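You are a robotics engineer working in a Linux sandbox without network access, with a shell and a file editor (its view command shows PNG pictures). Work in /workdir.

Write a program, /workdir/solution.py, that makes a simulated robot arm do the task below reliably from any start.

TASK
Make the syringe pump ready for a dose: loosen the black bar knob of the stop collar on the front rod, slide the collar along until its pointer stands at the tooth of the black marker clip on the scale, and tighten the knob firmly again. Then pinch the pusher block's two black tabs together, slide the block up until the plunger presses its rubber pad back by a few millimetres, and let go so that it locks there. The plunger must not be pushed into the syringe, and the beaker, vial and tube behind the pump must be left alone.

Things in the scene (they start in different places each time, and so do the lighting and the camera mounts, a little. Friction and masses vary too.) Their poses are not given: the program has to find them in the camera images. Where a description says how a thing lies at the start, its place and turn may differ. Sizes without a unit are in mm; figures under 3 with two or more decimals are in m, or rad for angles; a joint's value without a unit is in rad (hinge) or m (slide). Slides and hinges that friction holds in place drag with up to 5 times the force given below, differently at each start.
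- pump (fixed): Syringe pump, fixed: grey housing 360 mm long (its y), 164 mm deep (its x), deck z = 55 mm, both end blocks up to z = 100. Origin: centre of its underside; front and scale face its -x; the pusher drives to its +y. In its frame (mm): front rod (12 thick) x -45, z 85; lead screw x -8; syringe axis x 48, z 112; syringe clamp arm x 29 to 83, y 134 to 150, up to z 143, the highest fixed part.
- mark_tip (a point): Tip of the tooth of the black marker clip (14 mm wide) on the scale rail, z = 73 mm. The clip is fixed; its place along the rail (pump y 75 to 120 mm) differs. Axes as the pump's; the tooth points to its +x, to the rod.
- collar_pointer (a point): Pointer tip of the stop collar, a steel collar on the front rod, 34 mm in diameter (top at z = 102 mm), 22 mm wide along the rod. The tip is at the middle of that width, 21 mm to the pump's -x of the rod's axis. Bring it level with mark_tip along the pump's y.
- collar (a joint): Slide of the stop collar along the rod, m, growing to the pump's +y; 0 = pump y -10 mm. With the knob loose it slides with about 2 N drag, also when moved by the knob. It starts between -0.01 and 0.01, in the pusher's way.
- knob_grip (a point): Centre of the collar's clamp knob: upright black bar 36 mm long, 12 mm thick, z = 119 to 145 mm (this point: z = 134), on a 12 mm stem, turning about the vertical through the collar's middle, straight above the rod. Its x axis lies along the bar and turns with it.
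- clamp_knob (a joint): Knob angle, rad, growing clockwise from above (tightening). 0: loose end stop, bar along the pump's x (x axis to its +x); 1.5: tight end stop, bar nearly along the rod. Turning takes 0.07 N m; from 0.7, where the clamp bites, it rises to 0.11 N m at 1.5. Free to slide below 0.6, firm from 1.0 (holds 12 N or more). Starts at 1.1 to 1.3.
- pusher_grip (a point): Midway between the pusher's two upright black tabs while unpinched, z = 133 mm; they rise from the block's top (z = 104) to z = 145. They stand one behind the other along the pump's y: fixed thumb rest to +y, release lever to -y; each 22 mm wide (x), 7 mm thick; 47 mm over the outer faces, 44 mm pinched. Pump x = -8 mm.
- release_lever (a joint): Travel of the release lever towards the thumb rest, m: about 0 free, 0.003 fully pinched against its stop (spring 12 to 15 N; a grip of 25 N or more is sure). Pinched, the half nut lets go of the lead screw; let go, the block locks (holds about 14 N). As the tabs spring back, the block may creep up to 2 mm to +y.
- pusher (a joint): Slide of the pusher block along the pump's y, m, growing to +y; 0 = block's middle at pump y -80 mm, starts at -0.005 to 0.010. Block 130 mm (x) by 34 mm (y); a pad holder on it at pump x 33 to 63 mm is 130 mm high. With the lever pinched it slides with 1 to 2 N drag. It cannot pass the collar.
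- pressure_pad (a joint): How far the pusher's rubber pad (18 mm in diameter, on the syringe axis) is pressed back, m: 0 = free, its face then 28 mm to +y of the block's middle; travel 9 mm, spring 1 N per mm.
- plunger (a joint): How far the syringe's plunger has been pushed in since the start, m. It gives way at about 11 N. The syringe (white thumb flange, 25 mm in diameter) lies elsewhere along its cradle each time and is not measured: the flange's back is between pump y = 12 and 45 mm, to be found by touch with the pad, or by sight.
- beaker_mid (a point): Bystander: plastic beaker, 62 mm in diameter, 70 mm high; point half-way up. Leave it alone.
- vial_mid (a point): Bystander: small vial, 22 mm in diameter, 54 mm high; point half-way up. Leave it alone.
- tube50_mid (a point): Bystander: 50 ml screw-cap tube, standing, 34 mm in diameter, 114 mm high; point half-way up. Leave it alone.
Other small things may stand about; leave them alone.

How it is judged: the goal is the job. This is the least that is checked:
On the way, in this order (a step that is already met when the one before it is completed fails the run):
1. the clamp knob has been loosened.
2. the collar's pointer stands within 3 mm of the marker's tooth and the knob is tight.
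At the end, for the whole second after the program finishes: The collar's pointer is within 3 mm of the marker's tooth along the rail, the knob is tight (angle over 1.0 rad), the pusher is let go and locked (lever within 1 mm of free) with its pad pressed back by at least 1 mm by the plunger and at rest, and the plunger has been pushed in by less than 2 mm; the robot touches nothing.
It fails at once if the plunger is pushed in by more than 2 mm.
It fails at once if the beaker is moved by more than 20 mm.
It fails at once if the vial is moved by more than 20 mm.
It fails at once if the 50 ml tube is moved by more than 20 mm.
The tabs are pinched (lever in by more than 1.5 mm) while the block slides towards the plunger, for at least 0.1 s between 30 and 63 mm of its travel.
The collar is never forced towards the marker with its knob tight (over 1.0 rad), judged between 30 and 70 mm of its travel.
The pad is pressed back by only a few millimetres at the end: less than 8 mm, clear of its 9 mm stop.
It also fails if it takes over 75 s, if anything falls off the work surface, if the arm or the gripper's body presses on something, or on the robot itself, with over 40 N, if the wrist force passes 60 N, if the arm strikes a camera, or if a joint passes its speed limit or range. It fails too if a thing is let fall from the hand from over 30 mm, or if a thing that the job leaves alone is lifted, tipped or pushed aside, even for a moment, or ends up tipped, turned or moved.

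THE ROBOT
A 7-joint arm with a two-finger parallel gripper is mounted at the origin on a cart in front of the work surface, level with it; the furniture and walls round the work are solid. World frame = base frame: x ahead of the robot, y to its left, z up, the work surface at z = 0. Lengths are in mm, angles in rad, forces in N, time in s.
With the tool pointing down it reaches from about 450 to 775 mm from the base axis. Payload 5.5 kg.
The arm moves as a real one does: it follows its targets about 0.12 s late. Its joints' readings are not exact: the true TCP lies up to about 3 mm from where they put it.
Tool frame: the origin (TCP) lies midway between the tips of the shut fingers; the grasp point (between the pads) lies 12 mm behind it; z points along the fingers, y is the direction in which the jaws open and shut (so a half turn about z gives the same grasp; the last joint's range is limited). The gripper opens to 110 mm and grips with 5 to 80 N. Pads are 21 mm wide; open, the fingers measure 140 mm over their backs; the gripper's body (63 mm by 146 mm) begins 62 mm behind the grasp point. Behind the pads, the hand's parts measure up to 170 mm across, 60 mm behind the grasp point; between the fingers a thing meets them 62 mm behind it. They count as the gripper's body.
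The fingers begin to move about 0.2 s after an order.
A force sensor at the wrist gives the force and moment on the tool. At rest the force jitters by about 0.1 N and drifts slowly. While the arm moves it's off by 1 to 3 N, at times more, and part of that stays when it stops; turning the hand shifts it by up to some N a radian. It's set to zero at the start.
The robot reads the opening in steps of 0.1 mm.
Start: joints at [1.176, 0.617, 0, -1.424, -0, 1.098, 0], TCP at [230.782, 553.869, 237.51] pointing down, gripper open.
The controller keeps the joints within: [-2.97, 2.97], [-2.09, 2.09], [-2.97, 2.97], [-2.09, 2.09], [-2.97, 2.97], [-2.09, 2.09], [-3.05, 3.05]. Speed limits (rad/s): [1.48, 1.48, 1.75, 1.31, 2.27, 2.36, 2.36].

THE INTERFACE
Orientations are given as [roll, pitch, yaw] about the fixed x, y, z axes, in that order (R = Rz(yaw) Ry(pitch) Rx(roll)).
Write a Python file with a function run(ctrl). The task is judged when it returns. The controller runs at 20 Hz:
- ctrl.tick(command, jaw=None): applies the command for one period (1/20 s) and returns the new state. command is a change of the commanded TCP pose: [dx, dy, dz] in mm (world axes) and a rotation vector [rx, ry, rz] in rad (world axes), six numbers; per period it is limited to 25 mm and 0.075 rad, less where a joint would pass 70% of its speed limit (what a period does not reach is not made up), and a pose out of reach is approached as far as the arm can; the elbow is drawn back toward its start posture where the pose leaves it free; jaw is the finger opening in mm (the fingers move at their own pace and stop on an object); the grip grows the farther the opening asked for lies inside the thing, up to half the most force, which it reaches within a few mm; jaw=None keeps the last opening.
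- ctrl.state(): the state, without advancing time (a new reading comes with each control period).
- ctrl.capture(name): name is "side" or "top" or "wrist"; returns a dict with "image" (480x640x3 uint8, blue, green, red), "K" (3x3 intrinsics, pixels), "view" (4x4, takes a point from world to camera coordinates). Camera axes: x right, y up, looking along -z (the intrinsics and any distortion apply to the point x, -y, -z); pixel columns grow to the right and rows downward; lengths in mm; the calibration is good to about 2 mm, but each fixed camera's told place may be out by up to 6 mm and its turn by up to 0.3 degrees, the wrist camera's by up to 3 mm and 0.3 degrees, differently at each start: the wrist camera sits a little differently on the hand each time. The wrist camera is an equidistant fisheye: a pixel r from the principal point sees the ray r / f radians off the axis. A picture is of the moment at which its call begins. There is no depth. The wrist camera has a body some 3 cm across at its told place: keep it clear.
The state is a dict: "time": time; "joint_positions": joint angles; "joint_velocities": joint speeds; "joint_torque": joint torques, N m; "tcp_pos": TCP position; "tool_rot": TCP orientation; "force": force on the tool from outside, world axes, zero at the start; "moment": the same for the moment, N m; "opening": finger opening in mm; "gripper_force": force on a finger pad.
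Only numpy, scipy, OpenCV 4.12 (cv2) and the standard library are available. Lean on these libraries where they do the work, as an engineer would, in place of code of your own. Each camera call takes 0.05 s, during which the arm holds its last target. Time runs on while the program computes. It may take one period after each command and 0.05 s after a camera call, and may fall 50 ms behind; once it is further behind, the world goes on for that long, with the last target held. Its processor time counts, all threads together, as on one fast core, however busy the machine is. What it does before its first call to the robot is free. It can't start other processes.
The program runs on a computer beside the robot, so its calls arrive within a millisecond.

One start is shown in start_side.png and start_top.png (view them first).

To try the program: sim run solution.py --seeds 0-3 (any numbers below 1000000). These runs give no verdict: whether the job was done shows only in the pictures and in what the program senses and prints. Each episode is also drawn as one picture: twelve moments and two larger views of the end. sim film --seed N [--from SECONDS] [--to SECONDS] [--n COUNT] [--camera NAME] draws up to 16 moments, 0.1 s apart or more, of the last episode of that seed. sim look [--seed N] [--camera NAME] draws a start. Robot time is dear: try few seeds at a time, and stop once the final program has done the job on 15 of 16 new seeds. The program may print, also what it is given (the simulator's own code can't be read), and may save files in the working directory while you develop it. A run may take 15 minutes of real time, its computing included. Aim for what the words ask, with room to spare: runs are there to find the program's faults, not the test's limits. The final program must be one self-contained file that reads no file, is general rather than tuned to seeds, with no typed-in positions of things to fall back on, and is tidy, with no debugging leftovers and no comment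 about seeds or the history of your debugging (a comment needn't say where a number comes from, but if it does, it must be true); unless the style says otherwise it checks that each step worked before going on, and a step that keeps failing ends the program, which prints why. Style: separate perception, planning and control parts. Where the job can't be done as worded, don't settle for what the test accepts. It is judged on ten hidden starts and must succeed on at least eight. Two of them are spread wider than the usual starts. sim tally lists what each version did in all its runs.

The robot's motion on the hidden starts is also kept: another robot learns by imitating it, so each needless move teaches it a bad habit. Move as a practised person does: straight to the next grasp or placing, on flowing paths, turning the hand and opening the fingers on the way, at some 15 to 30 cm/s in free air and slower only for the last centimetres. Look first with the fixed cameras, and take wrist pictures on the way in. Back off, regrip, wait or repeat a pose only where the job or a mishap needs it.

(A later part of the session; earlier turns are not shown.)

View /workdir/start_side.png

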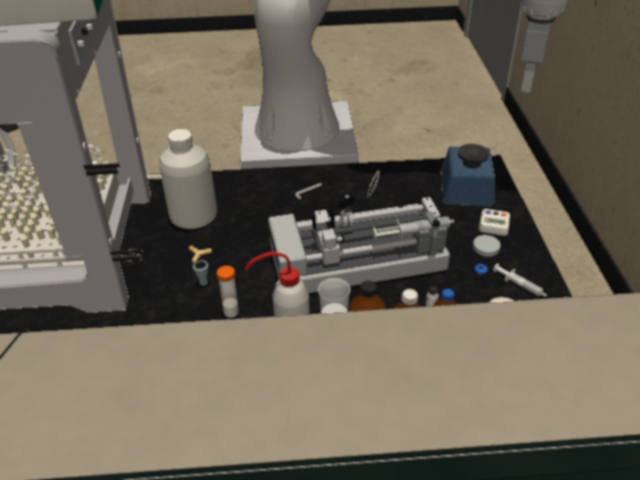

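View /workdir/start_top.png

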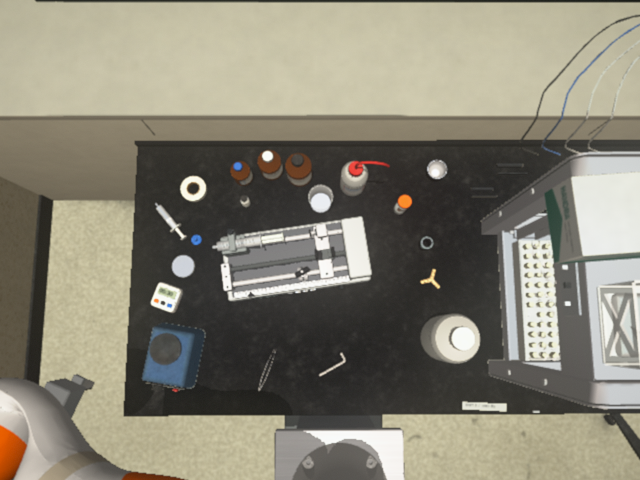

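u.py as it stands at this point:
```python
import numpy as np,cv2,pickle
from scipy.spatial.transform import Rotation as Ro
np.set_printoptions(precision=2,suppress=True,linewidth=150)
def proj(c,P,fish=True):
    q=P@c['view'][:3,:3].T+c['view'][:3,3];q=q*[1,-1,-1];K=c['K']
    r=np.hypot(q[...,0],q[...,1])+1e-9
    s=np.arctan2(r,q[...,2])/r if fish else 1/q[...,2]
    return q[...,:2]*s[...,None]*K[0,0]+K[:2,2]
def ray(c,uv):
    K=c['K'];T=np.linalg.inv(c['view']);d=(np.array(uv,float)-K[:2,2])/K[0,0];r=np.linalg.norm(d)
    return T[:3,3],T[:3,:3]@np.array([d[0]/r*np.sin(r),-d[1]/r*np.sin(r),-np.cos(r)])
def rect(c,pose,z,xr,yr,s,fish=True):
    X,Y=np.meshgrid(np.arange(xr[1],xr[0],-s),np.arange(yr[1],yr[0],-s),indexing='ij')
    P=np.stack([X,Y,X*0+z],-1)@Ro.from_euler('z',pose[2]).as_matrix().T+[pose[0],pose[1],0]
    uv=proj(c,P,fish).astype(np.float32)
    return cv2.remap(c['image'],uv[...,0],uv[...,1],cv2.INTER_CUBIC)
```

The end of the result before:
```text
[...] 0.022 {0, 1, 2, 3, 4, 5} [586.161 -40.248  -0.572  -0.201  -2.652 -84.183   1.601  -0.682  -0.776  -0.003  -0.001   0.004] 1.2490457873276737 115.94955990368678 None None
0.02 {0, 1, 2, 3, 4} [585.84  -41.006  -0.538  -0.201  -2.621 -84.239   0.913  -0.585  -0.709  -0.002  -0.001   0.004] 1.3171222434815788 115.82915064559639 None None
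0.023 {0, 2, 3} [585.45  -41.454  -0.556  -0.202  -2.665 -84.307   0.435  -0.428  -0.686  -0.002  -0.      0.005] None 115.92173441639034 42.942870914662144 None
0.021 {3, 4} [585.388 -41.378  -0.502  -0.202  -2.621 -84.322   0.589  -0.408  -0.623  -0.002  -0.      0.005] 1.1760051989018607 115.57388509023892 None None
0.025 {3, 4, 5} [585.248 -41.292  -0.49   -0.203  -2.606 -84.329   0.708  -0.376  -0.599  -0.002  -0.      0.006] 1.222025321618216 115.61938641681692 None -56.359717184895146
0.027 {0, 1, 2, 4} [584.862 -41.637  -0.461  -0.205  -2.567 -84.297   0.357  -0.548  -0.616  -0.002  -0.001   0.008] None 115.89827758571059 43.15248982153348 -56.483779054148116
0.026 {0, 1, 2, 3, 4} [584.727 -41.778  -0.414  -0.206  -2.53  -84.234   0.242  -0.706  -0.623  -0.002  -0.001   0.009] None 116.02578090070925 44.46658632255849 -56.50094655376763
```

```bash
cd /workdir; cat solution.py tail.txt > dev.py; sim run dev.py --seeds 0; cat > show.py <<'E'
from u import *
import sys
L=pickle.load(open(sys.argv[1],'rb'));I=[]
T=[e[3] for e in L if e[0]=='tick'];Rm=lambda s:Ro.from_euler('xyz',s['tool_rot']).as_matrix()
A=np.vstack([Rm(s)-Rm(T[0]) for s in T[:60]]);b=np.linalg.lstsq(A[:,:2],np.concatenate([s['force'] for s in T[:60]]),rcond=None)[0];b=np.r_[b,0]
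cmd=np.r_[L[0][3]['tcp_pos'],L[0][3]['tool_rot'][2]%(2*np.pi)]
for e in L:
    s=e[3]
    if e[0]=='tick':
        cmd=cmd+np.r_[e[1][:3],e[1][5]]
        if len(sys.argv)>2 and float(sys.argv[2])<=s['time']<=float(sys.argv[3]):print('%.2f'%s['time'],s['tcp_pos'].round(1),'%.2f'%(s['tool_rot'][2]%(2*np.pi)),(cmd[:3]-s['tcp_pos']).round(1),'F',(s['force']-(Rm(s)-Rm(T[0]))@b).round(1),'%.2f %.1f %.0f'%(s['moment'][2],s['opening'],s['gripper_force']))
    elif e[1]=='wrist':
        im=e[2]['image'].copy();cv2.putText(im,'%.2f'%s['time'],(10,460),0,1,(0,255,0),2);I.append(cv2.resize(im,(400,300),interpolation=cv2.INTER_AREA))
I+=[I[0]*0]*(-len(I)%5);cv2.imwrite('m.png',np.vstack([np.hstack(I[i:i+5]) for i in range(0,len(I),5)]))
E
python3 show.py $(ls -t d/log*|head -1) 0 99
```

View /workdir/m.png

```text
seed 0: ran (14.95 s)
  peaks (forces smoothed over 0.04 s; joint_speed as a share of its limit): {'wrist_N': 23.53, 'joint_speed': 0.54}
  printed:
    [584.662 -38.606  -0.717  -0.2    -2.954 -84.746   1.198   1.19   -0.406   0.     -0.001   0.002] [3 3 3 5 4 2] [np.float64(1.203622479011605), np.float64(1.2490457540381599), np.float64(1.2490457873276737), np.float64(1.2277723899610933)] [np.float64(115.96592790213181), np.float64(116.11218252579397), np.float64(115.82321854600895)] [np.float64(43.65035598113372)]
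    True
    collar {0, 1, 3, 4, 5} 0.9686813989905672 -0.6052901782231963
    collar {0, 1, 2, 3, 4, 5} 21.62762734121074 -0.7379209923860088
    collar {0, 1, 2, 3, 4, 5} 47.352865338762356 -0.6268673384161829
    collar {0, 1, 2, 3, 4, 5} 73.09132574885174 -0.5783533438763584
    collar {0, 1, 2, 3, 5} 98.36651902103549 -0.3434885918634052
    collar {0, 2, 3} 115.85997137795361 -0.8193988147539528
    [583.678 -41.802  -0.626  -0.208 115.87  -84.657  -0.531  -0.721  -0.831  -0.001  -0.001   0.011] [13 15 15 18 16 10] [115.966 116.112 115.823 115.77  115.711 115.645 115.784 115.881 115.988 115.888 115.978 115.877 115.806 115.839 115.661 115.968] [43.65  42.684 43.246 42.81  43.077 42.889 43.224 43.096 43.116 44.289 43.087 43.137 43.233 43.374 42.988 42.896]
    True
    pusher {4} -82.01969782458173 -80.88051155884659 -82.12969496873393
    pusher {3, 4} -61.173472345568285 -59.92367479799783 -61.51321729863947
    pusher {1, 2, 3, 4} -35.26539455907431 -34.009655724935314 -35.47401287384352
    pusher {0, 1, 2, 4} -9.33522850115824 -8.056489187067598 -9.550832501403608
    pusher {0, 1, 2, 4} 18.62587309421664 18.55020370521054 14.73198216396738
    pusher {0, 1, 2, 3, 4} 18.878849398911047 18.539207001461524 14.91587834049524
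    pusher {0, 1, 2, 3, 4} 18.83363299833241 18.555391151367154 14.908992323509956
    -0.006006349468151484 3.7275411842864443 [43.65  42.684 43.246 42.81  43.077 42.889 43.224 43.096 43.116 44.289 43.087 43.137 43.233 43.374 42.988 42.896 42.927 42.927 42.811 44.478 44.404 44.171]
    d/log_51730.pkl
seed 0 drawn, picture: /workdir/pics/film_3_0.png
1 run
0.10 [230.8 553.8 237.5] 4.32 [ 1.6 -3.  -0.2] F [-0.5  0.8  0.2] 0.01 110.5 0
0.15 [231.2 552.9 237.4] 4.31 [ 2.8 -5.2 -0.4] F [-0.5  1.6  0.3] 0.01 110.5 0
0.20 [232.2 550.9 237.2] 4.30 [ 3.3 -6.3 -0.4] F [-1.1  1.7  0.4] -0.00 110.5 0
0.25 [233.6 548.3 237. ] 4.29 [ 3.5 -6.7 -0.5] F [ 0.1  0.7 -0.2] -0.00 110.5 0
0.30 [235.2 545.4 236.8] 4.28 [ 4.3 -8.2 -0.6] F [-0.8  0.7  0.6] 0.00 101.4 0
0.35 [237.  542.  236.6] 4.27 [  6.4 -12.2  -0.9] F [-0.9  3.4  1.2] 0.01 84.5 0
0.40 [239.4 537.3 236.2] 4.25 [  8.2 -15.7  -1.2] F [-2.4  1.8  1. ] 0.01 65.0 0
0.45 [242.8 530.9 235.7] 4.22 [  9.9 -18.9  -1.4] F [-0.3  1.8  1.2] 0.00 48.0 0
0.50 [246.9 523.1 235.1] 4.18 [ 11.6 -22.3  -1.7] F [-1.1  1.8  0.9] 0.01 41.5 0
0.55 [251.8 513.9 234.4] 4.14 [ 13.  -25.1  -1.9] F [-1.   2.3 -2.1] 0.01 39.2 0
0.60 [257.3 503.4 233.5] 4.10 [ 13.8 -26.9  -2.1] F [-2.2  0.9 -0.1] 0.01 38.4 0
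0.65 [263.4 492.  232.7] 4.05 [ 14.3 -27.9  -2.2] F [-1.1  2.8  0.2] 0.01 38.2 0
0.70 [269.7 480.1 231.7] 4.00 [ 14.4 -28.3  -2.2] F [-1.9  0.2  0.1] 0.02 38.1 0
0.75 [276.1 467.9 230.8] 3.94 [ 14.5 -28.5  -2.2] F [-3.4 -1.7  1.2] 0.01 38.1 0
0.80 [282.5 455.6 229.8] 3.89 [ 14.5 -28.6  -2.3] F [-1.1  0.5 -1.4] 0.02 38.1 0
0.85 [289.  443.2 228.9] 3.84 [ 14.5 -28.6  -2.3] F [ 0.3 -2.   0.3] 0.03 38.1 0
0.90 [295.5 430.8 227.9] 3.78 [ 14.5 -28.6  -2.3] F [-1.3 -1.3 -0.8] 0.02 38.1 0
0.95 [301.9 418.5 226.9] 3.73 [ 14.5 -28.6  -2.3] F [-1.1 -1.5 -1.5] 0.03 38.1 0
1.00 [308.4 406.1 225.9] 3.68 [ 14.5 -28.6  -2.3] F [ 0.5  0.4 -1.4] 0.02 38.1 0
1.05 [314.9 393.7 225. ] 3.62 [ 14.5 -28.6  -2.3] F [-0.   0.5  0.7] 0.04 38.1 0
1.10 [321.3 381.3 224. ] 3.57 [ 14.5 -28.6  -2.3] F [ 0.2 -0.1 -0.6] 0.05 38.1 0
1.15 [327.8 368.9 223. ] 3.51 [ 14.5 -28.6  -2.3] F [ 1.1  0.2 -0. ] 0.05 38.1 0
1.20 [334.3 356.6 222. ] 3.46 [ 14.5 -28.6  -2.3] F [ 1.6  1.7 -0.8] 0.06 38.1 0
1.25 [340.7 344.2 221. ] 3.41 [ 14.5 -28.6  -2.3] F [-0.6  0.2  0.2] 0.05 38.1 0
1.30 [347.2 331.8 220. ] 3.35 [ 14.5 -28.6  -2.3] F [-2.4 -0.5 -0.6] 0.06 38.1 0
1.35 [353.7 319.4 219. ] 3.30 [ 14.5 -28.6  -2.3] F [-1.1  1.9 -2.9] 0.06 38.1 0
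1.40 [360.1 307.1 218. ] 3.25 [ 14.5 -28.6  -2.3] F [ 0.   2.4 -1. ] 0.06 38.1 0
1.45 [366.6 294.7 217. ] 3.19 [ 14.5 -28.6  -2.3] F [-0.1 -2.2 -0.2] 0.06 38.1 0
1.50 [373.  282.3 216. ] 3.14 [ 14.5 -28.6  -2.3] F [ 0.8  1.6 -0.1] 0.07 38.1 0
1.55 [379.5 269.9 215. ] 3.09 [ 14.5 -28.6  -2.3] F [-0.4  1.3  0.5] 0.07 38.1 0
1.60 [385.9 257.6 214. ] 3.03 [ 14.5 -28.6  -2.3] F [0.2 1.5 0.9] 0.08 38.1 0
1.65 [392.4 245.2 213. ] 2.98 [ 14.5 -28.7  -2.3] F [0.5 1.  2. ] 0.08 38.1 0
1.75 [403.4 223.9 211.3] 2.89 [ 10.  -19.7  -1.6] F [ 0.2  0.  -0.5] 0.08 38.1 0
1.80 [407.4 216.1 210.6] 2.85 [ 12.4 -24.3  -2. ] F [-2.5  2.9 -0.5] 0.11 38.1 0
1.85 [412.6 206.2 209.8] 2.81 [ 13.7 -26.8  -2.2] F [ 0.3  0.5 -0.8] 0.10 38.1 0
1.90 [418.5 195.  208.9] 2.76 [ 14.2 -27.9  -2.3] F [ 0.6 -0.2  0. ] 0.10 38.1 0
2.00 [429.2 174.3 207.2] 2.67 [ 10.  -19.6  -1.7] F [ 0.4 -1.3  0.3] 0.10 38.1 0
2.05 [433.3 166.5 206.5] 2.64 [ 12.4 -24.2  -2. ] F [0.8 2.5 0.5] 0.12 38.1 0
2.10 [438.4 156.7 205.7] 2.59 [ 13.7 -26.8  -2.2] F [-1.2  1.3  1.5] 0.12 38.1 0
2.15 [444.4 145.5 204.7] 2.54 [ 14.2 -27.9  -2.3] F [-1.6  1.5 -0.8] 0.11 38.1 0
2.25 [455.1 124.8 203. ] 2.46 [ 10.  -19.6  -1.8] F [ 0.9 -1.3  1.4] 0.11 38.1 0
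2.30 [459.1 117.  202.3] 2.42 [ 12.4 -24.2  -2.1] F [-1.4  3.5  1.2] 0.13 38.1 0
2.35 [464.3 107.2 201.4] 2.38 [ 13.7 -26.8  -2.3] F [-0.6  1.4 -0.8] 0.13 38.1 0
2.40 [470.2  96.  200.5] 2.33 [ 14.2 -28.   -2.5] F [-0.4 -0.2 -1.4] 0.12 38.1 0
2.50 [480.9  75.3 198.7] 2.24 [  9.4 -16.5  -2. ] F [-0.4 -2.4 -0.6] 0.12 38.1 0
2.55 [484.7  68.4 197.8] 2.21 [ 11.5 -20.   -2.5] F [-1.5  1.1  0.2] 0.14 38.1 0
2.60 [489.5  60.4 196.8] 2.17 [ 12.9 -23.   -2.8] F [-1.6 -0.4 -0.3] 0.14 38.1 0
2.65 [495.1  50.9 195.7] 2.12 [ 13.6 -25.   -3.1] F [0.  0.4 0.4] 0.13 38.1 0
2.75 [505.2  32.4 193.4] 2.04 [  9.6 -18.1  -2.6] F [ 1.1  0.4 -1.5] 0.13 38.1 0
2.80 [509.1  25.3 192.4] 2.01 [ 11.7 -22.2  -3.8] F [-0.   1.7 -1.6] 0.14 38.1 0
2.85 [514.   16.4 190.9] 1.96 [ 12.  -23.3  -4.9] F [ 0.2 -1.   1.6] 0.14 38.1 0
2.90 [519.4   6.4 189. ] 1.92 [ 11.3 -22.1  -6. ] F [ 0.7 -1.9  1.2] 0.13 38.1 0
3.00 [527.8 -10.2 184.7] 1.85 [  6.6 -12.5  -5.2] F [-0.8 -3.9  0.9] 0.14 38.1 0
3.05 [530.6 -15.4 182.7] 1.82 [  6.7 -12.8  -7.3] F [-0.7 -1.3  2.3] 0.14 38.1 0
3.10 [533.6 -20.8 179.8] 1.79 [  5.6 -10.9  -9.1] F [1.2 0.5 1.5] 0.14 38.1 0
3.15 [536.2 -25.8 176.1] 1.76 [  3.8  -7.4 -10.3] F [ 0.9 -1.7  0.2] 0.13 38.1 0
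3.25 [539.1 -31.6 168.5] 1.73 [ 1.  -1.5 -8.6] F [ 0.2 -1.9  0.5] 0.14 38.1 0
3.30 [539.7 -32.5 165.2] 1.72 [  0.4  -0.4 -12.7] F [ 0.1 -1.6  1.5] 0.13 38.1 0
3.35 [540.  -32.9 160.2] 1.71 [  0.   -0.  -15.8] F [-0.6 -2.2  1.7] 0.14 38.1 0
3.40 [540.1 -32.9 153.7] 1.71 [ -0.1   0.1 -15.8] F [-0.9 -1.4  1.2] 0.13 38.1 0
3.50 [539.9 -32.8 142. ] 1.70 [ 0.1  0.1 -9.1] F [-0.   0.1 -1.8] 0.13 38.1 0
3.55 [540.  -32.8 138.1] 1.70 [ 0.   0.2 -9.2] F [ 0.2 -1.2 -0.7] 0.13 38.1 0
3.60 [540.  -32.8 134.1] 1.70 [-0.   0.1 -8.3] F [-0.9 -0.3 -1.4] 0.14 38.1 0
3.65 [540.  -32.7 130.4] 1.70 [-0.   0.1 -7. ] F [-0.8 -0.7 -1.3] 0.13 38.1 0
3.70 [540.  -32.7 127.2] 1.70 [ 0.   0.1 -5.4] F [-0.4 -0.9 -0.4] 0.14 38.1 0
3.75 [539.9 -32.7 124.6] 1.70 [ 0.1  0.1 -3.4] F [-0.3 -0.4 -1.2] 0.14 38.1 0
3.80 [539.9 -32.6 122.9] 1.70 [ 0.1  0.  -1.6] F [-0.  -0.8 -0.6] 0.14 38.1 0
3.85 [539.9 -32.6 122. ] 1.70 [ 0.1  0.  -0.7] F [ 0.  -0.7 -0.4] 0.14 38.1 0
3.90 [539.9 -32.6 121.6] 1.70 [ 0.1  0.  -0.3] F [-0.2 -0.8 -0.5] 0.14 38.1 0
3.95 [539.9 -32.6 121.4] 1.70 [ 0.   0.  -0.1] F [-0.3 -0.5 -0.2] 0.14 38.1 0
4.00 [539.9 -32.6 121.3] 1.70 [ 0.  0. -0.] F [-0.6 -0.4 -0.1] 0.14 28.9 0
4.05 [540.  -32.6 121.3] 1.70 [ 0.  0. -0.] F [-0.1 -1.4  1.7] 0.16 12.7 3
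4.10 [539.5 -32.6 121.3] 1.70 [ 0.5 -0.  -0. ] F [-6.8 -0.4  8. ] 0.24 11.8 40
4.15 [539.5 -32.6 121.3] 1.70 [ 0.5 -0.  -0. ] F [-7.4 -0.1  7.8] 0.24 11.8 40
4.20 [539.5 -32.6 121.3] 1.70 [ 0.4 -0.  -0. ] F [-7.2 -0.2  8. ] 0.23 11.8 40
4.25 [539.5 -32.5 121.3] 1.71 [ 0.4 -0.1 -0. ] F [-7.1 -0.2  8.4] 0.12 11.8 40
4.30 [539.5 -32.5 121.3] 1.71 [ 0.4 -0.1 -0. ] F [-7.1 -0.2  8.6] 0.04 11.8 40
4.35 [539.5 -32.5 121.3] 1.73 [ 0.5 -0.1 -0. ] F [-7.6 -0.5  7.9] 0.03 11.8 40
4.40 [539.5 -32.5 121.3] 1.76 [ 0.5 -0.1  0. ] F [-8.9  0.4  9.1] 0.03 11.8 40
4.45 [539.4 -32.5 121.3] 1.81 [ 0.6 -0.1  0. ] F [-8.   0.6  8.7] 0.03 11.8 40
4.50 [539.4 -32.5 121.2] 1.86 [ 0.6 -0.1  0. ] F [-9.1  0.   9.2] 0.03 11.8 40
4.55 [539.3 -32.6 121.2] 1.91 [ 0.7 -0.   0.1] F [-8.9  1.   9. ] 0.02 11.8 40
4.60 [539.2 -32.6 121.2] 1.97 [ 0.7 -0.   0.1] F [-10.    0.1  10. ] 0.03 11.8 40
4.65 [539.2 -32.6 121.2] 2.02 [ 0.8 -0.   0.1] F [-10.6  -0.8   9.6] 0.03 11.8 40
4.70 [539.1 -32.6 121.2] 2.08 [0.9 0.  0.1] F [-12.3  -2.2  10.7] 0.01 11.8 40
4.75 [539.1 -32.6 121.2] 2.14 [0.9 0.  0.1] F [-13.2  -2.6  11.3] 0.02 11.8 40
4.80 [539.  -32.7 121.2] 2.20 [1.  0.1 0.1] F [-13.8  -2.5  10.2] 0.01 11.8 40
4.85 [538.9 -32.7 121.1] 2.25 [1.  0.1 0.1] F [-13.6  -3.1  11. ] 0.01 11.8 40
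4.90 [538.9 -32.7 121.1] 2.31 [1.1 0.1 0.1] F [-13.8  -2.3  13. ] 0.00 11.8 40
4.95 [538.9 -32.7 121.2] 2.37 [1.1 0.1 0.1] F [-14.5  -1.2  13.3] 0.01 11.8 40
5.00 [538.8 -32.7 121.2] 2.43 [1.1 0.1 0.1] F [-14.6  -2.1  14.2] -0.00 11.8 40
5.05 [538.8 -32.7 121.2] 2.48 [1.2 0.1 0.1] F [-15.9  -1.7  14.5] 0.01 11.8 40
5.10 [538.8 -32.7 121.2] 2.53 [1.2 0.1 0.1] F [-17.6  -0.9  14. ] 0.02 11.8 40
5.15 [538.8 -32.7 121.2] 2.58 [1.2 0.1 0.1] F [-18.3  -1.7  14. ] 0.02 11.8 40
5.20 [538.8 -32.7 121.2] 2.61 [1.2 0.1 0.1] F [-16.9  -2.   14.8] 0.03 11.8 40
5.25 [538.7 -32.7 121.2] 2.62 [1.4 0.9 0.1] F [-17.   -2.2  15.7] 0.02 11.8 40
5.30 [538.8 -32.4 121.2] 2.63 [1.8 3.  0.1] F [-16.7  -2.2  15.1] 0.02 11.8 40
5.35 [539.  -31.4 121.2] 2.64 [2.4 6.  0.1] F [-17.5  -2.4  15.9] 0.02 11.8 40
5.40 [539.4 -29.3 121.2] 2.64 [3.1 9.4 0.1] F [-18.2  -2.5  14.5] 0.02 11.8 40
5.50 [540.8 -22.5 121.2] 2.64 [2.9 8.8 0.1] F [-17.   -2.1  14.6] 0.02 11.8 40
5.55 [541.5 -19.3 121.2] 2.64 [ 3.4 11.7  0.1] F [-16.4  -3.3  15.4] 0.03 11.8 40
5.60 [542.5 -14.7 121.2] 2.64 [ 3.7 13.4  0.1] F [-15.9  -3.1  14.1] 0.04 11.8 40
5.65 [543.7  -9.2 121.2] 2.64 [ 3.8 14.2  0.1] F [-15.5  -2.9  13.3] 0.05 11.8 40
5.75 [545.8   1.3 121.3] 2.64 [2.9 9.9 0.1] F [-12.3  -2.3  11.5] 0.04 11.8 40
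5.80 [546.6   5.1 121.2] 2.64 [ 3.3 12.4  0.1] F [-12.1  -4.4  10.9] 0.06 11.8 40
5.85 [547.7  10.  121.3] 2.64 [ 3.5 13.8  0.1] F [-11.6  -4.4   9.3] 0.07 11.8 40
5.90 [548.9  15.7 121.3] 2.64 [ 3.6 14.4  0.1] F [-10.8  -5.5   9.6] 0.09 11.8 40
6.00 [551.1  26.4 121.3] 2.64 [ 2.7 10.   0.1] F [-7.7 -1.7  7.5] 0.07 11.8 40
6.05 [551.9  30.2 121.3] 2.64 [ 3.1 12.5  0.1] F [-8.9 -4.9  6.8] 0.08 11.8 40
6.10 [553.   35.2 121.3] 2.64 [ 3.4 13.9  0.1] F [-7.9 -4.1  6.3] 0.09 11.8 40
6.15 [554.2  40.9 121.3] 2.64 [ 3.4 14.5  0.1] F [-8.2 -4.1  5.8] 0.09 11.8 40
6.25 [556.4  51.5 121.3] 2.64 [ 2.5 10.2  0.1] F [-6.4 -3.6  3.5] 0.08 11.8 40
6.30 [557.2  55.4 121.3] 2.64 [ 2.9 12.2  0.1] F [-6.9 -6.6  3.6] 0.09 11.8 40
6.35 [558.3  60.2 121.3] 2.64 [ 2.8 12.1  0.1] F [-5.8 -5.1  3.5] 0.10 11.8 40
6.40 [559.4  65.4 121.3] 2.64 [ 2.5 10.6  0.1] F [-4.6 -3.9  1.2] 0.10 11.8 40
6.50 [561.   73.3 121.3] 2.64 [1.4 5.5 0.1] F [-3.9 -3.5  0.3] 0.08 11.8 40
6.55 [561.5  75.5 121.3] 2.64 [1.4 5.4 0.1] F [-4.1 -5.3  0.6] 0.09 11.8 40
6.60 [562.   77.7 121.3] 2.64 [1.2 4.5 0.1] F [-3.4 -4.4  0.3] 0.10 11.8 40
6.65 [562.4  79.6 121.3] 2.64 [0.8 2.8 0.1] F [-2.2 -3.7  0.2] 0.11 11.8 40
6.70 [562.7  81.  121.3] 2.64 [0.6 1.5 0.1] F [-1.8 -3.3  0.6] 0.11 11.8 40
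6.75 [562.8  81.6 121.3] 2.64 [0.4 0.8 0.1] F [-2.4 -3.6  0.1] 0.17 11.8 40
6.80 [562.9  81.9 121.3] 2.63 [0.3 0.5 0.1] F [-2.9 -4.1 -0.2] 0.18 11.8 40
6.85 [562.9  82.  121.3] 2.61 [0.3 0.4 0.1] F [-1.7 -4.2  0.5] 0.19 11.8 40
6.90 [562.9  82.1 121.3] 2.58 [0.3 0.4 0.1] F [-2.7 -3.7  1.1] 0.20 11.8 40
6.95 [563.   82.1 121.3] 2.54 [0.2 0.3 0.1] F [-2.  -3.2 -0.3] 0.21 11.8 40
7.00 [563.   82.2 121.3] 2.49 [0.2 0.3 0.1] F [-1.1 -2.6 -1.3] 0.20 11.8 40
7.05 [563.1  82.2 121.3] 2.43 [0.2 0.2 0.1] F [-0.3 -2.9 -1.8] 0.22 11.8 40
7.10 [563.1  82.3 121.3] 2.38 [0.1 0.1 0.1] F [ 0.9 -1.  -2.6] 0.21 11.8 40
7.15 [563.2  82.3 121.3] 2.32 [0.1 0.1 0.1] F [ 2.1  0.2 -2.9] 0.22 11.8 40
7.20 [563.2  82.4 121.3] 2.26 [0.  0.  0.1] F [ 1.8 -0.3 -5.3] 0.23 11.8 40
7.25 [563.3  82.4 121.3] 2.20 [-0.  -0.   0.1] F [ 2.9  0.8 -7.4] 0.23 11.8 40
7.30 [563.3  82.4 121.3] 2.15 [-0.1 -0.   0.1] F [ 3.8  0.4 -7.1] 0.25 11.8 40
7.35 [563.4  82.5 121.3] 2.09 [-0.2 -0.1  0.1] F [ 5.7  0.7 -6.1] 0.29 11.8 40
7.40 [563.5  82.5 121.3] 2.03 [-0.2 -0.1  0.1] F [ 5.3  1.9 -5.9] 0.32 11.8 40
7.45 [563.5  82.5 121.3] 1.97 [-0.3 -0.1  0.1] F [ 5.9  2.9 -7.5] 0.36 11.8 40
7.50 [563.6  82.5 121.4] 1.92 [-0.4 -0.2  0.1] F [ 7.   2.1 -7.3] 0.39 11.8 40
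7.55 [563.7  82.5 121.4] 1.86 [-0.5 -0.2  0. ] F [ 9.1  2.3 -8.1] 0.43 11.8 40
7.60 [563.8  82.5 121.4] 1.80 [-0.5 -0.2  0. ] F [ 9.   2.3 -8.6] 0.47 11.8 40
7.65 [563.9  82.5 121.4] 1.75 [-0.6 -0.2 -0. ] F [ 8.7  1.3 -8.3] 0.51 11.8 40
7.70 [563.9  82.5 121.5] 1.70 [-0.7 -0.2 -0. ] F [10.2  2.2 -8.8] 0.55 11.8 40
7.75 [564.   82.5 121.5] 1.65 [-0.7 -0.2 -0. ] F [10.   1.7 -7.7] 0.57 11.8 40
7.80 [564.   82.5 121.5] 1.63 [-0.8 -0.2 -0.1] F [11.4  2.  -8. ] 0.58 11.8 40
7.85 [564.1  82.5 121.5] 1.61 [-0.8 -0.1 -0.1] F [11.7  1.2 -7.9] 0.61 11.8 40
7.90 [564.1  82.5 121.5] 1.60 [-0.9 -0.1 -0.1] F [11.8  1.5 -8.2] 0.62 11.8 40
7.95 [564.1  82.5 121.5] 1.59 [-0.9 -0.1 -0.1] F [11.8  1.4 -8.2] 0.62 11.8 40
8.00 [564.1  82.5 121.5] 1.59 [-0.9 -0.1 -0.1] F [11.6  1.3 -8.2] 0.62 11.8 40
8.05 [563.5  82.4 121.5] 1.59 [-0.3 -0.1 -0. ] F [-0.6 -0.2 -0.5] 0.14 21.0 0
8.15 [563.2  82.4 121.4] 1.59 [-0.   0.   0.9] F [-0.2 -0.4 -0.3] 0.14 55.8 0
8.20 [563.2  82.4 121.7] 1.59 [0.1 0.  3. ] F [-0.3 -0.3 -0.8] 0.14 63.8 0
8.25 [563.2  82.4 122.7] 1.59 [0.1 0.  6. ] F [-0.1 -1.  -1.2] 0.14 66.5 0
8.30 [563.1  82.4 124.9] 1.59 [0.1 0.  9.5] F [ 0.2 -0.9 -1.5] 0.14 67.5 0
8.40 [563.3  82.4 131.8] 1.59 [-0.1 -0.1 10. ] F [-0.1 -0.8  0. ] 0.14 67.9 0
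8.45 [563.1  82.3 135.5] 1.59 [ 0.  -0.1 14.4] F [-1.6 -0.8 -2. ] 0.14 68.0 0
8.50 [563.1  82.3 141.1] 1.59 [ 0.1 -0.1 15.4] F [-0.5 -0.4 -1. ] 0.14 68.0 0
8.55 [563.1  82.3 147.6] 1.59 [-0.  -0.1 13.8] F [ 0.1 -1.1 -0.1] 0.14 68.0 0
8.65 [563.4  82.2 158.1] 1.59 [-0.3 -0.7  6.9] F [-0.3 -2.1  0.1] 0.14 68.0 0
8.70 [563.2  82.  161.1] 1.59 [-0.2 -3.1  7.1] F [-0.5 -0.5  0.1] 0.14 68.0 0
8.75 [563.1  81.  164.1] 1.60 [-0.2 -6.7  6.7] F [0.9 1.3 0.3] 0.13 68.0 0
8.80 [563.   78.6 167.1] 1.61 [ -0.2 -10.3   5.9] F [ 0.4  1.5 -0.4] 0.13 68.0 0
8.90 [563.   71.2 171.5] 1.66 [ -0.3 -10.2   3.3] F [-0.1 -1.  -0.1] 0.13 68.0 0
8.95 [562.8  67.4 172.9] 1.69 [ -0.4 -15.    3.4] F [-2.5  0.4 -1.1] 0.13 68.0 0
9.00 [562.7  61.7 174.3] 1.73 [ -0.4 -17.9   3.1] F [-0.5 -0.3  1.4] 0.13 68.0 0
9.05 [562.5  54.2 175.7] 1.77 [ -0.5 -19.2   2.5] F [-1.8 -1.1  1. ] 0.13 68.0 0
9.15 [562.3  39.9 177.6] 1.86 [ -0.4 -13.5   1.2] F [ 0.7 -1.3  0.7] 0.13 68.0 0
9.20 [562.1  34.5 178.1] 1.90 [ -0.4 -16.9   1.2] F [ 0.2 -0.1 -0.8] 0.13 68.0 0
9.25 [562.   27.7 178.6] 1.95 [ -0.5 -18.8   1. ] F [0.1 0.4 0.3] 0.13 68.0 0
9.30 [561.8  19.8 179. ] 2.00 [ -0.5 -19.6   0.8] F [-0.6 -0.7 -1.1] 0.14 68.0 0
9.40 [561.6   5.1 179.6] 2.09 [ -0.3 -13.6   0.3] F [-1.9 -1.5  1.7] 0.14 68.0 0
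9.45 [561.4  -0.3 179.8] 2.13 [ -0.4 -16.9   0.2] F [0.1 1.5 1.3] 0.12 68.0 0
9.50 [561.3  -7.1 179.9] 2.18 [ -0.4 -18.8   0.1] F [-1.1  0.8  0.6] 0.13 68.0 0
9.55 [561.2 -15.  179.9] 2.23 [ -0.5 -19.6  -0. ] F [ 0.7  0.  -1.1] 0.12 68.0 0
9.65 [560.9 -29.7 179.9] 2.32 [ -0.3 -13.6  -0.2] F [ 1.3 -2.5  0.4] 0.12 68.0 0
9.70 [560.7 -35.1 179.9] 2.36 [ -0.4 -16.9  -0.3] F [ 0.4  1.8 -0.4] 0.11 68.0 0
9.75 [560.7 -41.9 179.7] 2.41 [ -0.4 -18.8  -0.6] F [ 0.  -0.1  0.1] 0.12 68.0 0
9.80 [560.5 -49.8 179.5] 2.46 [ -0.5 -19.6  -0.9] F [-0.2  0.3  0.8] 0.12 68.0 0
9.90 [560.2 -64.5 178.9] 2.55 [ -0.4 -13.6  -0.9] F [-1.5 -0.5 -0.7] 0.10 68.0 0
9.95 [560.1 -69.9 178.5] 2.59 [ -0.5 -17.   -1.5] F [-0.7  2.2 -0.7] 0.11 68.0 0
10.00 [560.  -76.7 177.9] 2.64 [ -0.5 -18.8  -2.1] F [-0.1  2.8 -0.8] 0.10 68.0 0
10.05 [559.8 -84.7 177.1] 2.69 [ -0.6 -19.1  -2.9] F [-0.1  2.1 -0.4] 0.10 68.0 0
10.15 [559.4 -99.  175. ] 2.78 [ -0.4 -11.7  -2.7] F [-0.   0.1 -1.1] 0.10 68.0 0
10.20 [ 559.3 -103.8  174. ] 2.81 [ -0.4 -12.4  -4. ] F [-0.5  1.6 -0.3] 0.09 68.0 0
10.25 [ 559.2 -109.1  172.4] 2.85 [ -0.5 -11.1  -5.2] F [-2.   0.2  0.6] 0.10 68.0 0
10.30 [ 559.  -114.1  170.3] 2.88 [-0.4 -8.1 -6.3] F [ 0.2 -2.1  1.2] 0.11 68.0 0
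10.40 [ 558.6 -120.4  165.7] 2.92 [-0.  -2.  -5.5] F [-0.7 -0.9  0.4] 0.10 68.0 0
10.45 [ 558.7 -121.6  163.6] 2.93 [-0.1 -0.8 -8.8] F [-0.2 -0.1  0.9] 0.09 68.0 0
10.50 [ 558.7 -122.1  160.2] 2.93 [ -0.2  -0.3 -12.5] F [ 0.4 -0.9  2.6] 0.09 68.0 0
10.55 [ 558.8 -122.3  155.3] 2.93 [ -0.2  -0.2 -14.7] F [ 0.7 -0.8  2. ] 0.08 68.0 0
10.65 [ 558.5 -122.4  144.5] 2.93 [ 0.1 -0.1 -9.5] F [ 0.4 -1.2  0.1] 0.09 68.0 0
10.70 [ 558.6 -122.5  140.6] 2.93 [ -0.  -0. -10.] F [ 1.3 -1.   1.8] 0.09 68.0 0
10.75 [ 558.6 -122.5  136.3] 2.93 [-0.1 -0.  -9.1] F [-0.  -1.5  0.9] 0.09 68.0 0
10.80 [ 558.6 -122.5  132.2] 2.93 [-0.  -0.  -7.7] F [-1.  -1.7 -0.1] 0.09 68.0 0
10.90 [ 558.4 -122.5  126.4] 2.93 [ 0.1 -0.  -3.9] F [ 0.5 -0.7 -0.7] 0.09 68.0 0
10.95 [ 558.5 -122.5  124.8] 2.93 [ 0.  -0.  -3.2] F [ 0.7 -0.7 -0.3] 0.09 68.0 0
11.00 [ 558.5 -122.5  123.3] 2.93 [ 0.  -0.  -1.9] F [ 0.4 -0.4 -0.9] 0.09 68.0 0
11.05 [ 558.4 -122.5  122.3] 2.93 [ 0.  -0.  -0.9] F [ 0.7 -0.2 -0.5] 0.09 68.0 0
11.10 [ 558.4 -122.5  121.8] 2.93 [ 0.  -0.  -0.4] F [ 0.  -0.7 -0.5] 0.09 68.0 0
11.15 [ 558.4 -122.5  121.5] 2.93 [ 0.  -0.  -0.1] F [-0.2 -0.4 -0.4] 0.09 68.0 0
11.20 [ 558.5 -122.5  121.4] 2.93 [ 0.  -0.  -0.1] F [-0.1 -0.3 -0.3] 0.08 68.0 0
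11.25 [ 558.5 -122.5  121.4] 2.93 [ 0.  0. -0.] F [-0.  -0.4 -0.2] 0.09 58.8 0
11.30 [ 558.5 -122.5  121.4] 2.93 [ 0. -0. -0.] F [0.9 4.5 0.6] 0.26 43.6 18
11.35 [ 558.5 -122.5  121.4] 2.93 [0. 0. 0.] F [-0.  -0.1 -0.2] 0.34 43.5 40
11.40 [ 558.5 -122.5  121.4] 2.93 [0.2 0.8 0. ] F [-0.2 -0.9 -0.1] 0.34 43.5 40
11.45 [ 558.5 -122.3  121.4] 2.93 [0.6 3.  0. ] F [-0.8 -3.3 -0.4] 0.36 43.5 40
11.50 [ 558.7 -121.4  121.4] 2.93 [1.3 6.1 0. ] F [-1.  -4.1 -1.3] 0.37 43.5 40
11.55 [ 559.1 -119.3  121.4] 2.93 [2.  9.5 0. ] F [-1.2 -4.4 -0.1] 0.38 43.5 40
11.65 [ 560.6 -112.5  121.4] 2.93 [1.9 9.1 0. ] F [ 0.3 -2.7  0.4] 0.33 43.5 40
11.70 [ 561.3 -109.2  121.4] 2.93 [ 2.6 12.2  0. ] F [-1.3 -5.7  0.6] 0.36 43.5 40
11.75 [ 562.3 -104.5  121.4] 2.93 [ 2.9 13.8  0. ] F [-0.6 -5.6  0.4] 0.40 43.5 40
11.80 [563.5 -98.8 121.4] 2.93 [ 3.  14.5  0. ] F [-1.1 -3.6  0.2] 0.39 43.5 40
11.90 [565.8 -88.1 121.4] 2.93 [ 2.1 10.1  0. ] F [ 1.7 -2.4 -1.3] 0.28 43.5 40
11.95 [566.6 -84.2 121.4] 2.93 [ 2.6 12.6  0. ] F [ 1.9 -5.4 -1.4] 0.33 43.5 40
12.00 [567.7 -79.3 121.4] 2.93 [ 2.8 14.   0. ] F [ 0.9 -5.3 -2.1] 0.36 43.5 40
12.05 [568.9 -73.5 121.4] 2.93 [ 2.9 14.6  0. ] F [ 0.9 -3.5 -2.9] 0.35 43.5 40
12.15 [571.2 -62.7 121.4] 2.93 [ 2.  10.1  0. ] F [ 3.7 -2.5 -3.2] 0.25 43.5 40
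12.20 [572.1 -58.8 121.4] 2.93 [ 2.5 12.6  0. ] F [ 2.  -5.9 -1.4] 0.30 43.5 40
12.25 [573.1 -53.9 121.4] 2.93 [ 2.8 14.   0. ] F [ 2.  -3.4 -2.7] 0.33 43.5 40
12.30 [574.4 -48.1 121.4] 2.93 [ 2.7 13.6  0. ] F [ 2.1 -3.4 -3.6] 0.31 43.5 40
12.40 [576.5 -38.  121.4] 2.93 [1.4 7.7 0. ] F [ 3.4 -1.6 -5.4] 0.21 43.5 40
12.45 [577.2 -34.9 121.4] 2.93 [1.4 7.8 0. ] F [ 2.7 -3.7 -3.2] 0.24 43.5 40
12.50 [577.9 -31.7 121.4] 2.93 [1.2 7.1 0. ] F [ 4.1 -2.4 -4.6] 0.27 43.5 40
12.55 [578.5 -28.6 121.4] 2.93 [1. 6. 0.] F [ 4.5 -2.1 -4.1] 0.25 43.5 40
12.60 [579.1 -26.  121.4] 2.93 [0.6 4.  0. ] F [ 5.4 -1.7 -4.5] 0.24 43.5 40
12.65 [579.5 -24.1 121.4] 2.93 [0.2 2.1 0. ] F [ 5.2 -3.2 -4.8] 0.22 43.5 40
12.70 [579.7 -23.1 121.4] 2.93 [-0.1  1.1  0. ] F [ 4.7 -5.  -4.8] 0.22 43.5 40
12.75 [579.8 -22.7 121.4] 2.93 [-0.1  0.7  0. ] F [ 4.3 -5.4 -4.4] 0.23 43.5 40
12.80 [579.8 -22.5 121.4] 2.93 [-0.2  0.5  0. ] F [ 4.4 -5.3 -4.6] 0.25 43.5 40
12.85 [579.7 -22.4 121.4] 2.93 [-0.   0.4  0. ] F [0.2 0.1 0.1] 0.09 52.7 0
12.90 [579.7 -22.1 121.4] 2.93 [-0.   0.1  0. ] F [ 0.1 -0.1  0. ] 0.09 62.6 0
12.95 [579.6 -22.  121.4] 2.93 [0.  0.  0.8] F [ 0.1 -0.4 -0.2] 0.08 66.2 0
13.00 [579.6 -22.  121.7] 2.93 [0. 0. 3.] F [ 0.3 -0.8 -0.8] 0.09 67.3 0
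13.05 [579.6 -22.  122.7] 2.93 [0.1 0.  6. ] F [ 0.3 -0.8 -1.1] 0.09 67.8 0
13.10 [579.5 -22.  124.9] 2.93 [ 0.1 -0.   9.5] F [ 0.5  0.4 -1.8] 0.09 67.9 0
13.20 [579.7 -22.  131.7] 2.93 [-0.  0. 10.] F [ 0.1 -0.3 -0. ] 0.08 68.0 0
13.25 [579.6 -22.  135.4] 2.93 [ 0.1  0.  15.1] F [ 0.1 -0.1 -2.6] 0.09 68.0 0
13.30 [579.5 -22.  141.3] 2.93 [ 0.2  0.  17.4] F [ 1.2 -0.4 -2.3] 0.09 68.0 0
13.35 [579.6 -22.  148.5] 2.93 [ 0.1  0.  16.6] F [ 1.3 -0.4  0.3] 0.08 68.0 0
13.45 [579.9 -22.  161. ] 2.93 [-0.3  0.   9. ] F [0.  0.8 2.4] 0.09 68.0 0
13.50 [579.8 -22.  164.8] 2.93 [-0.1  0.   8.4] F [-0.6  0.2 -0.4] 0.08 68.0 0
13.55 [579.7 -22.  168.5] 2.93 [-0.1  0.   6.3] F [-0.3  0.5  0.6] 0.07 68.0 0
13.60 [579.8 -22.  171.5] 2.93 [-0.1  0.   3.5] F [ 0.1 -0.1  0.3] 0.09 68.0 0
```

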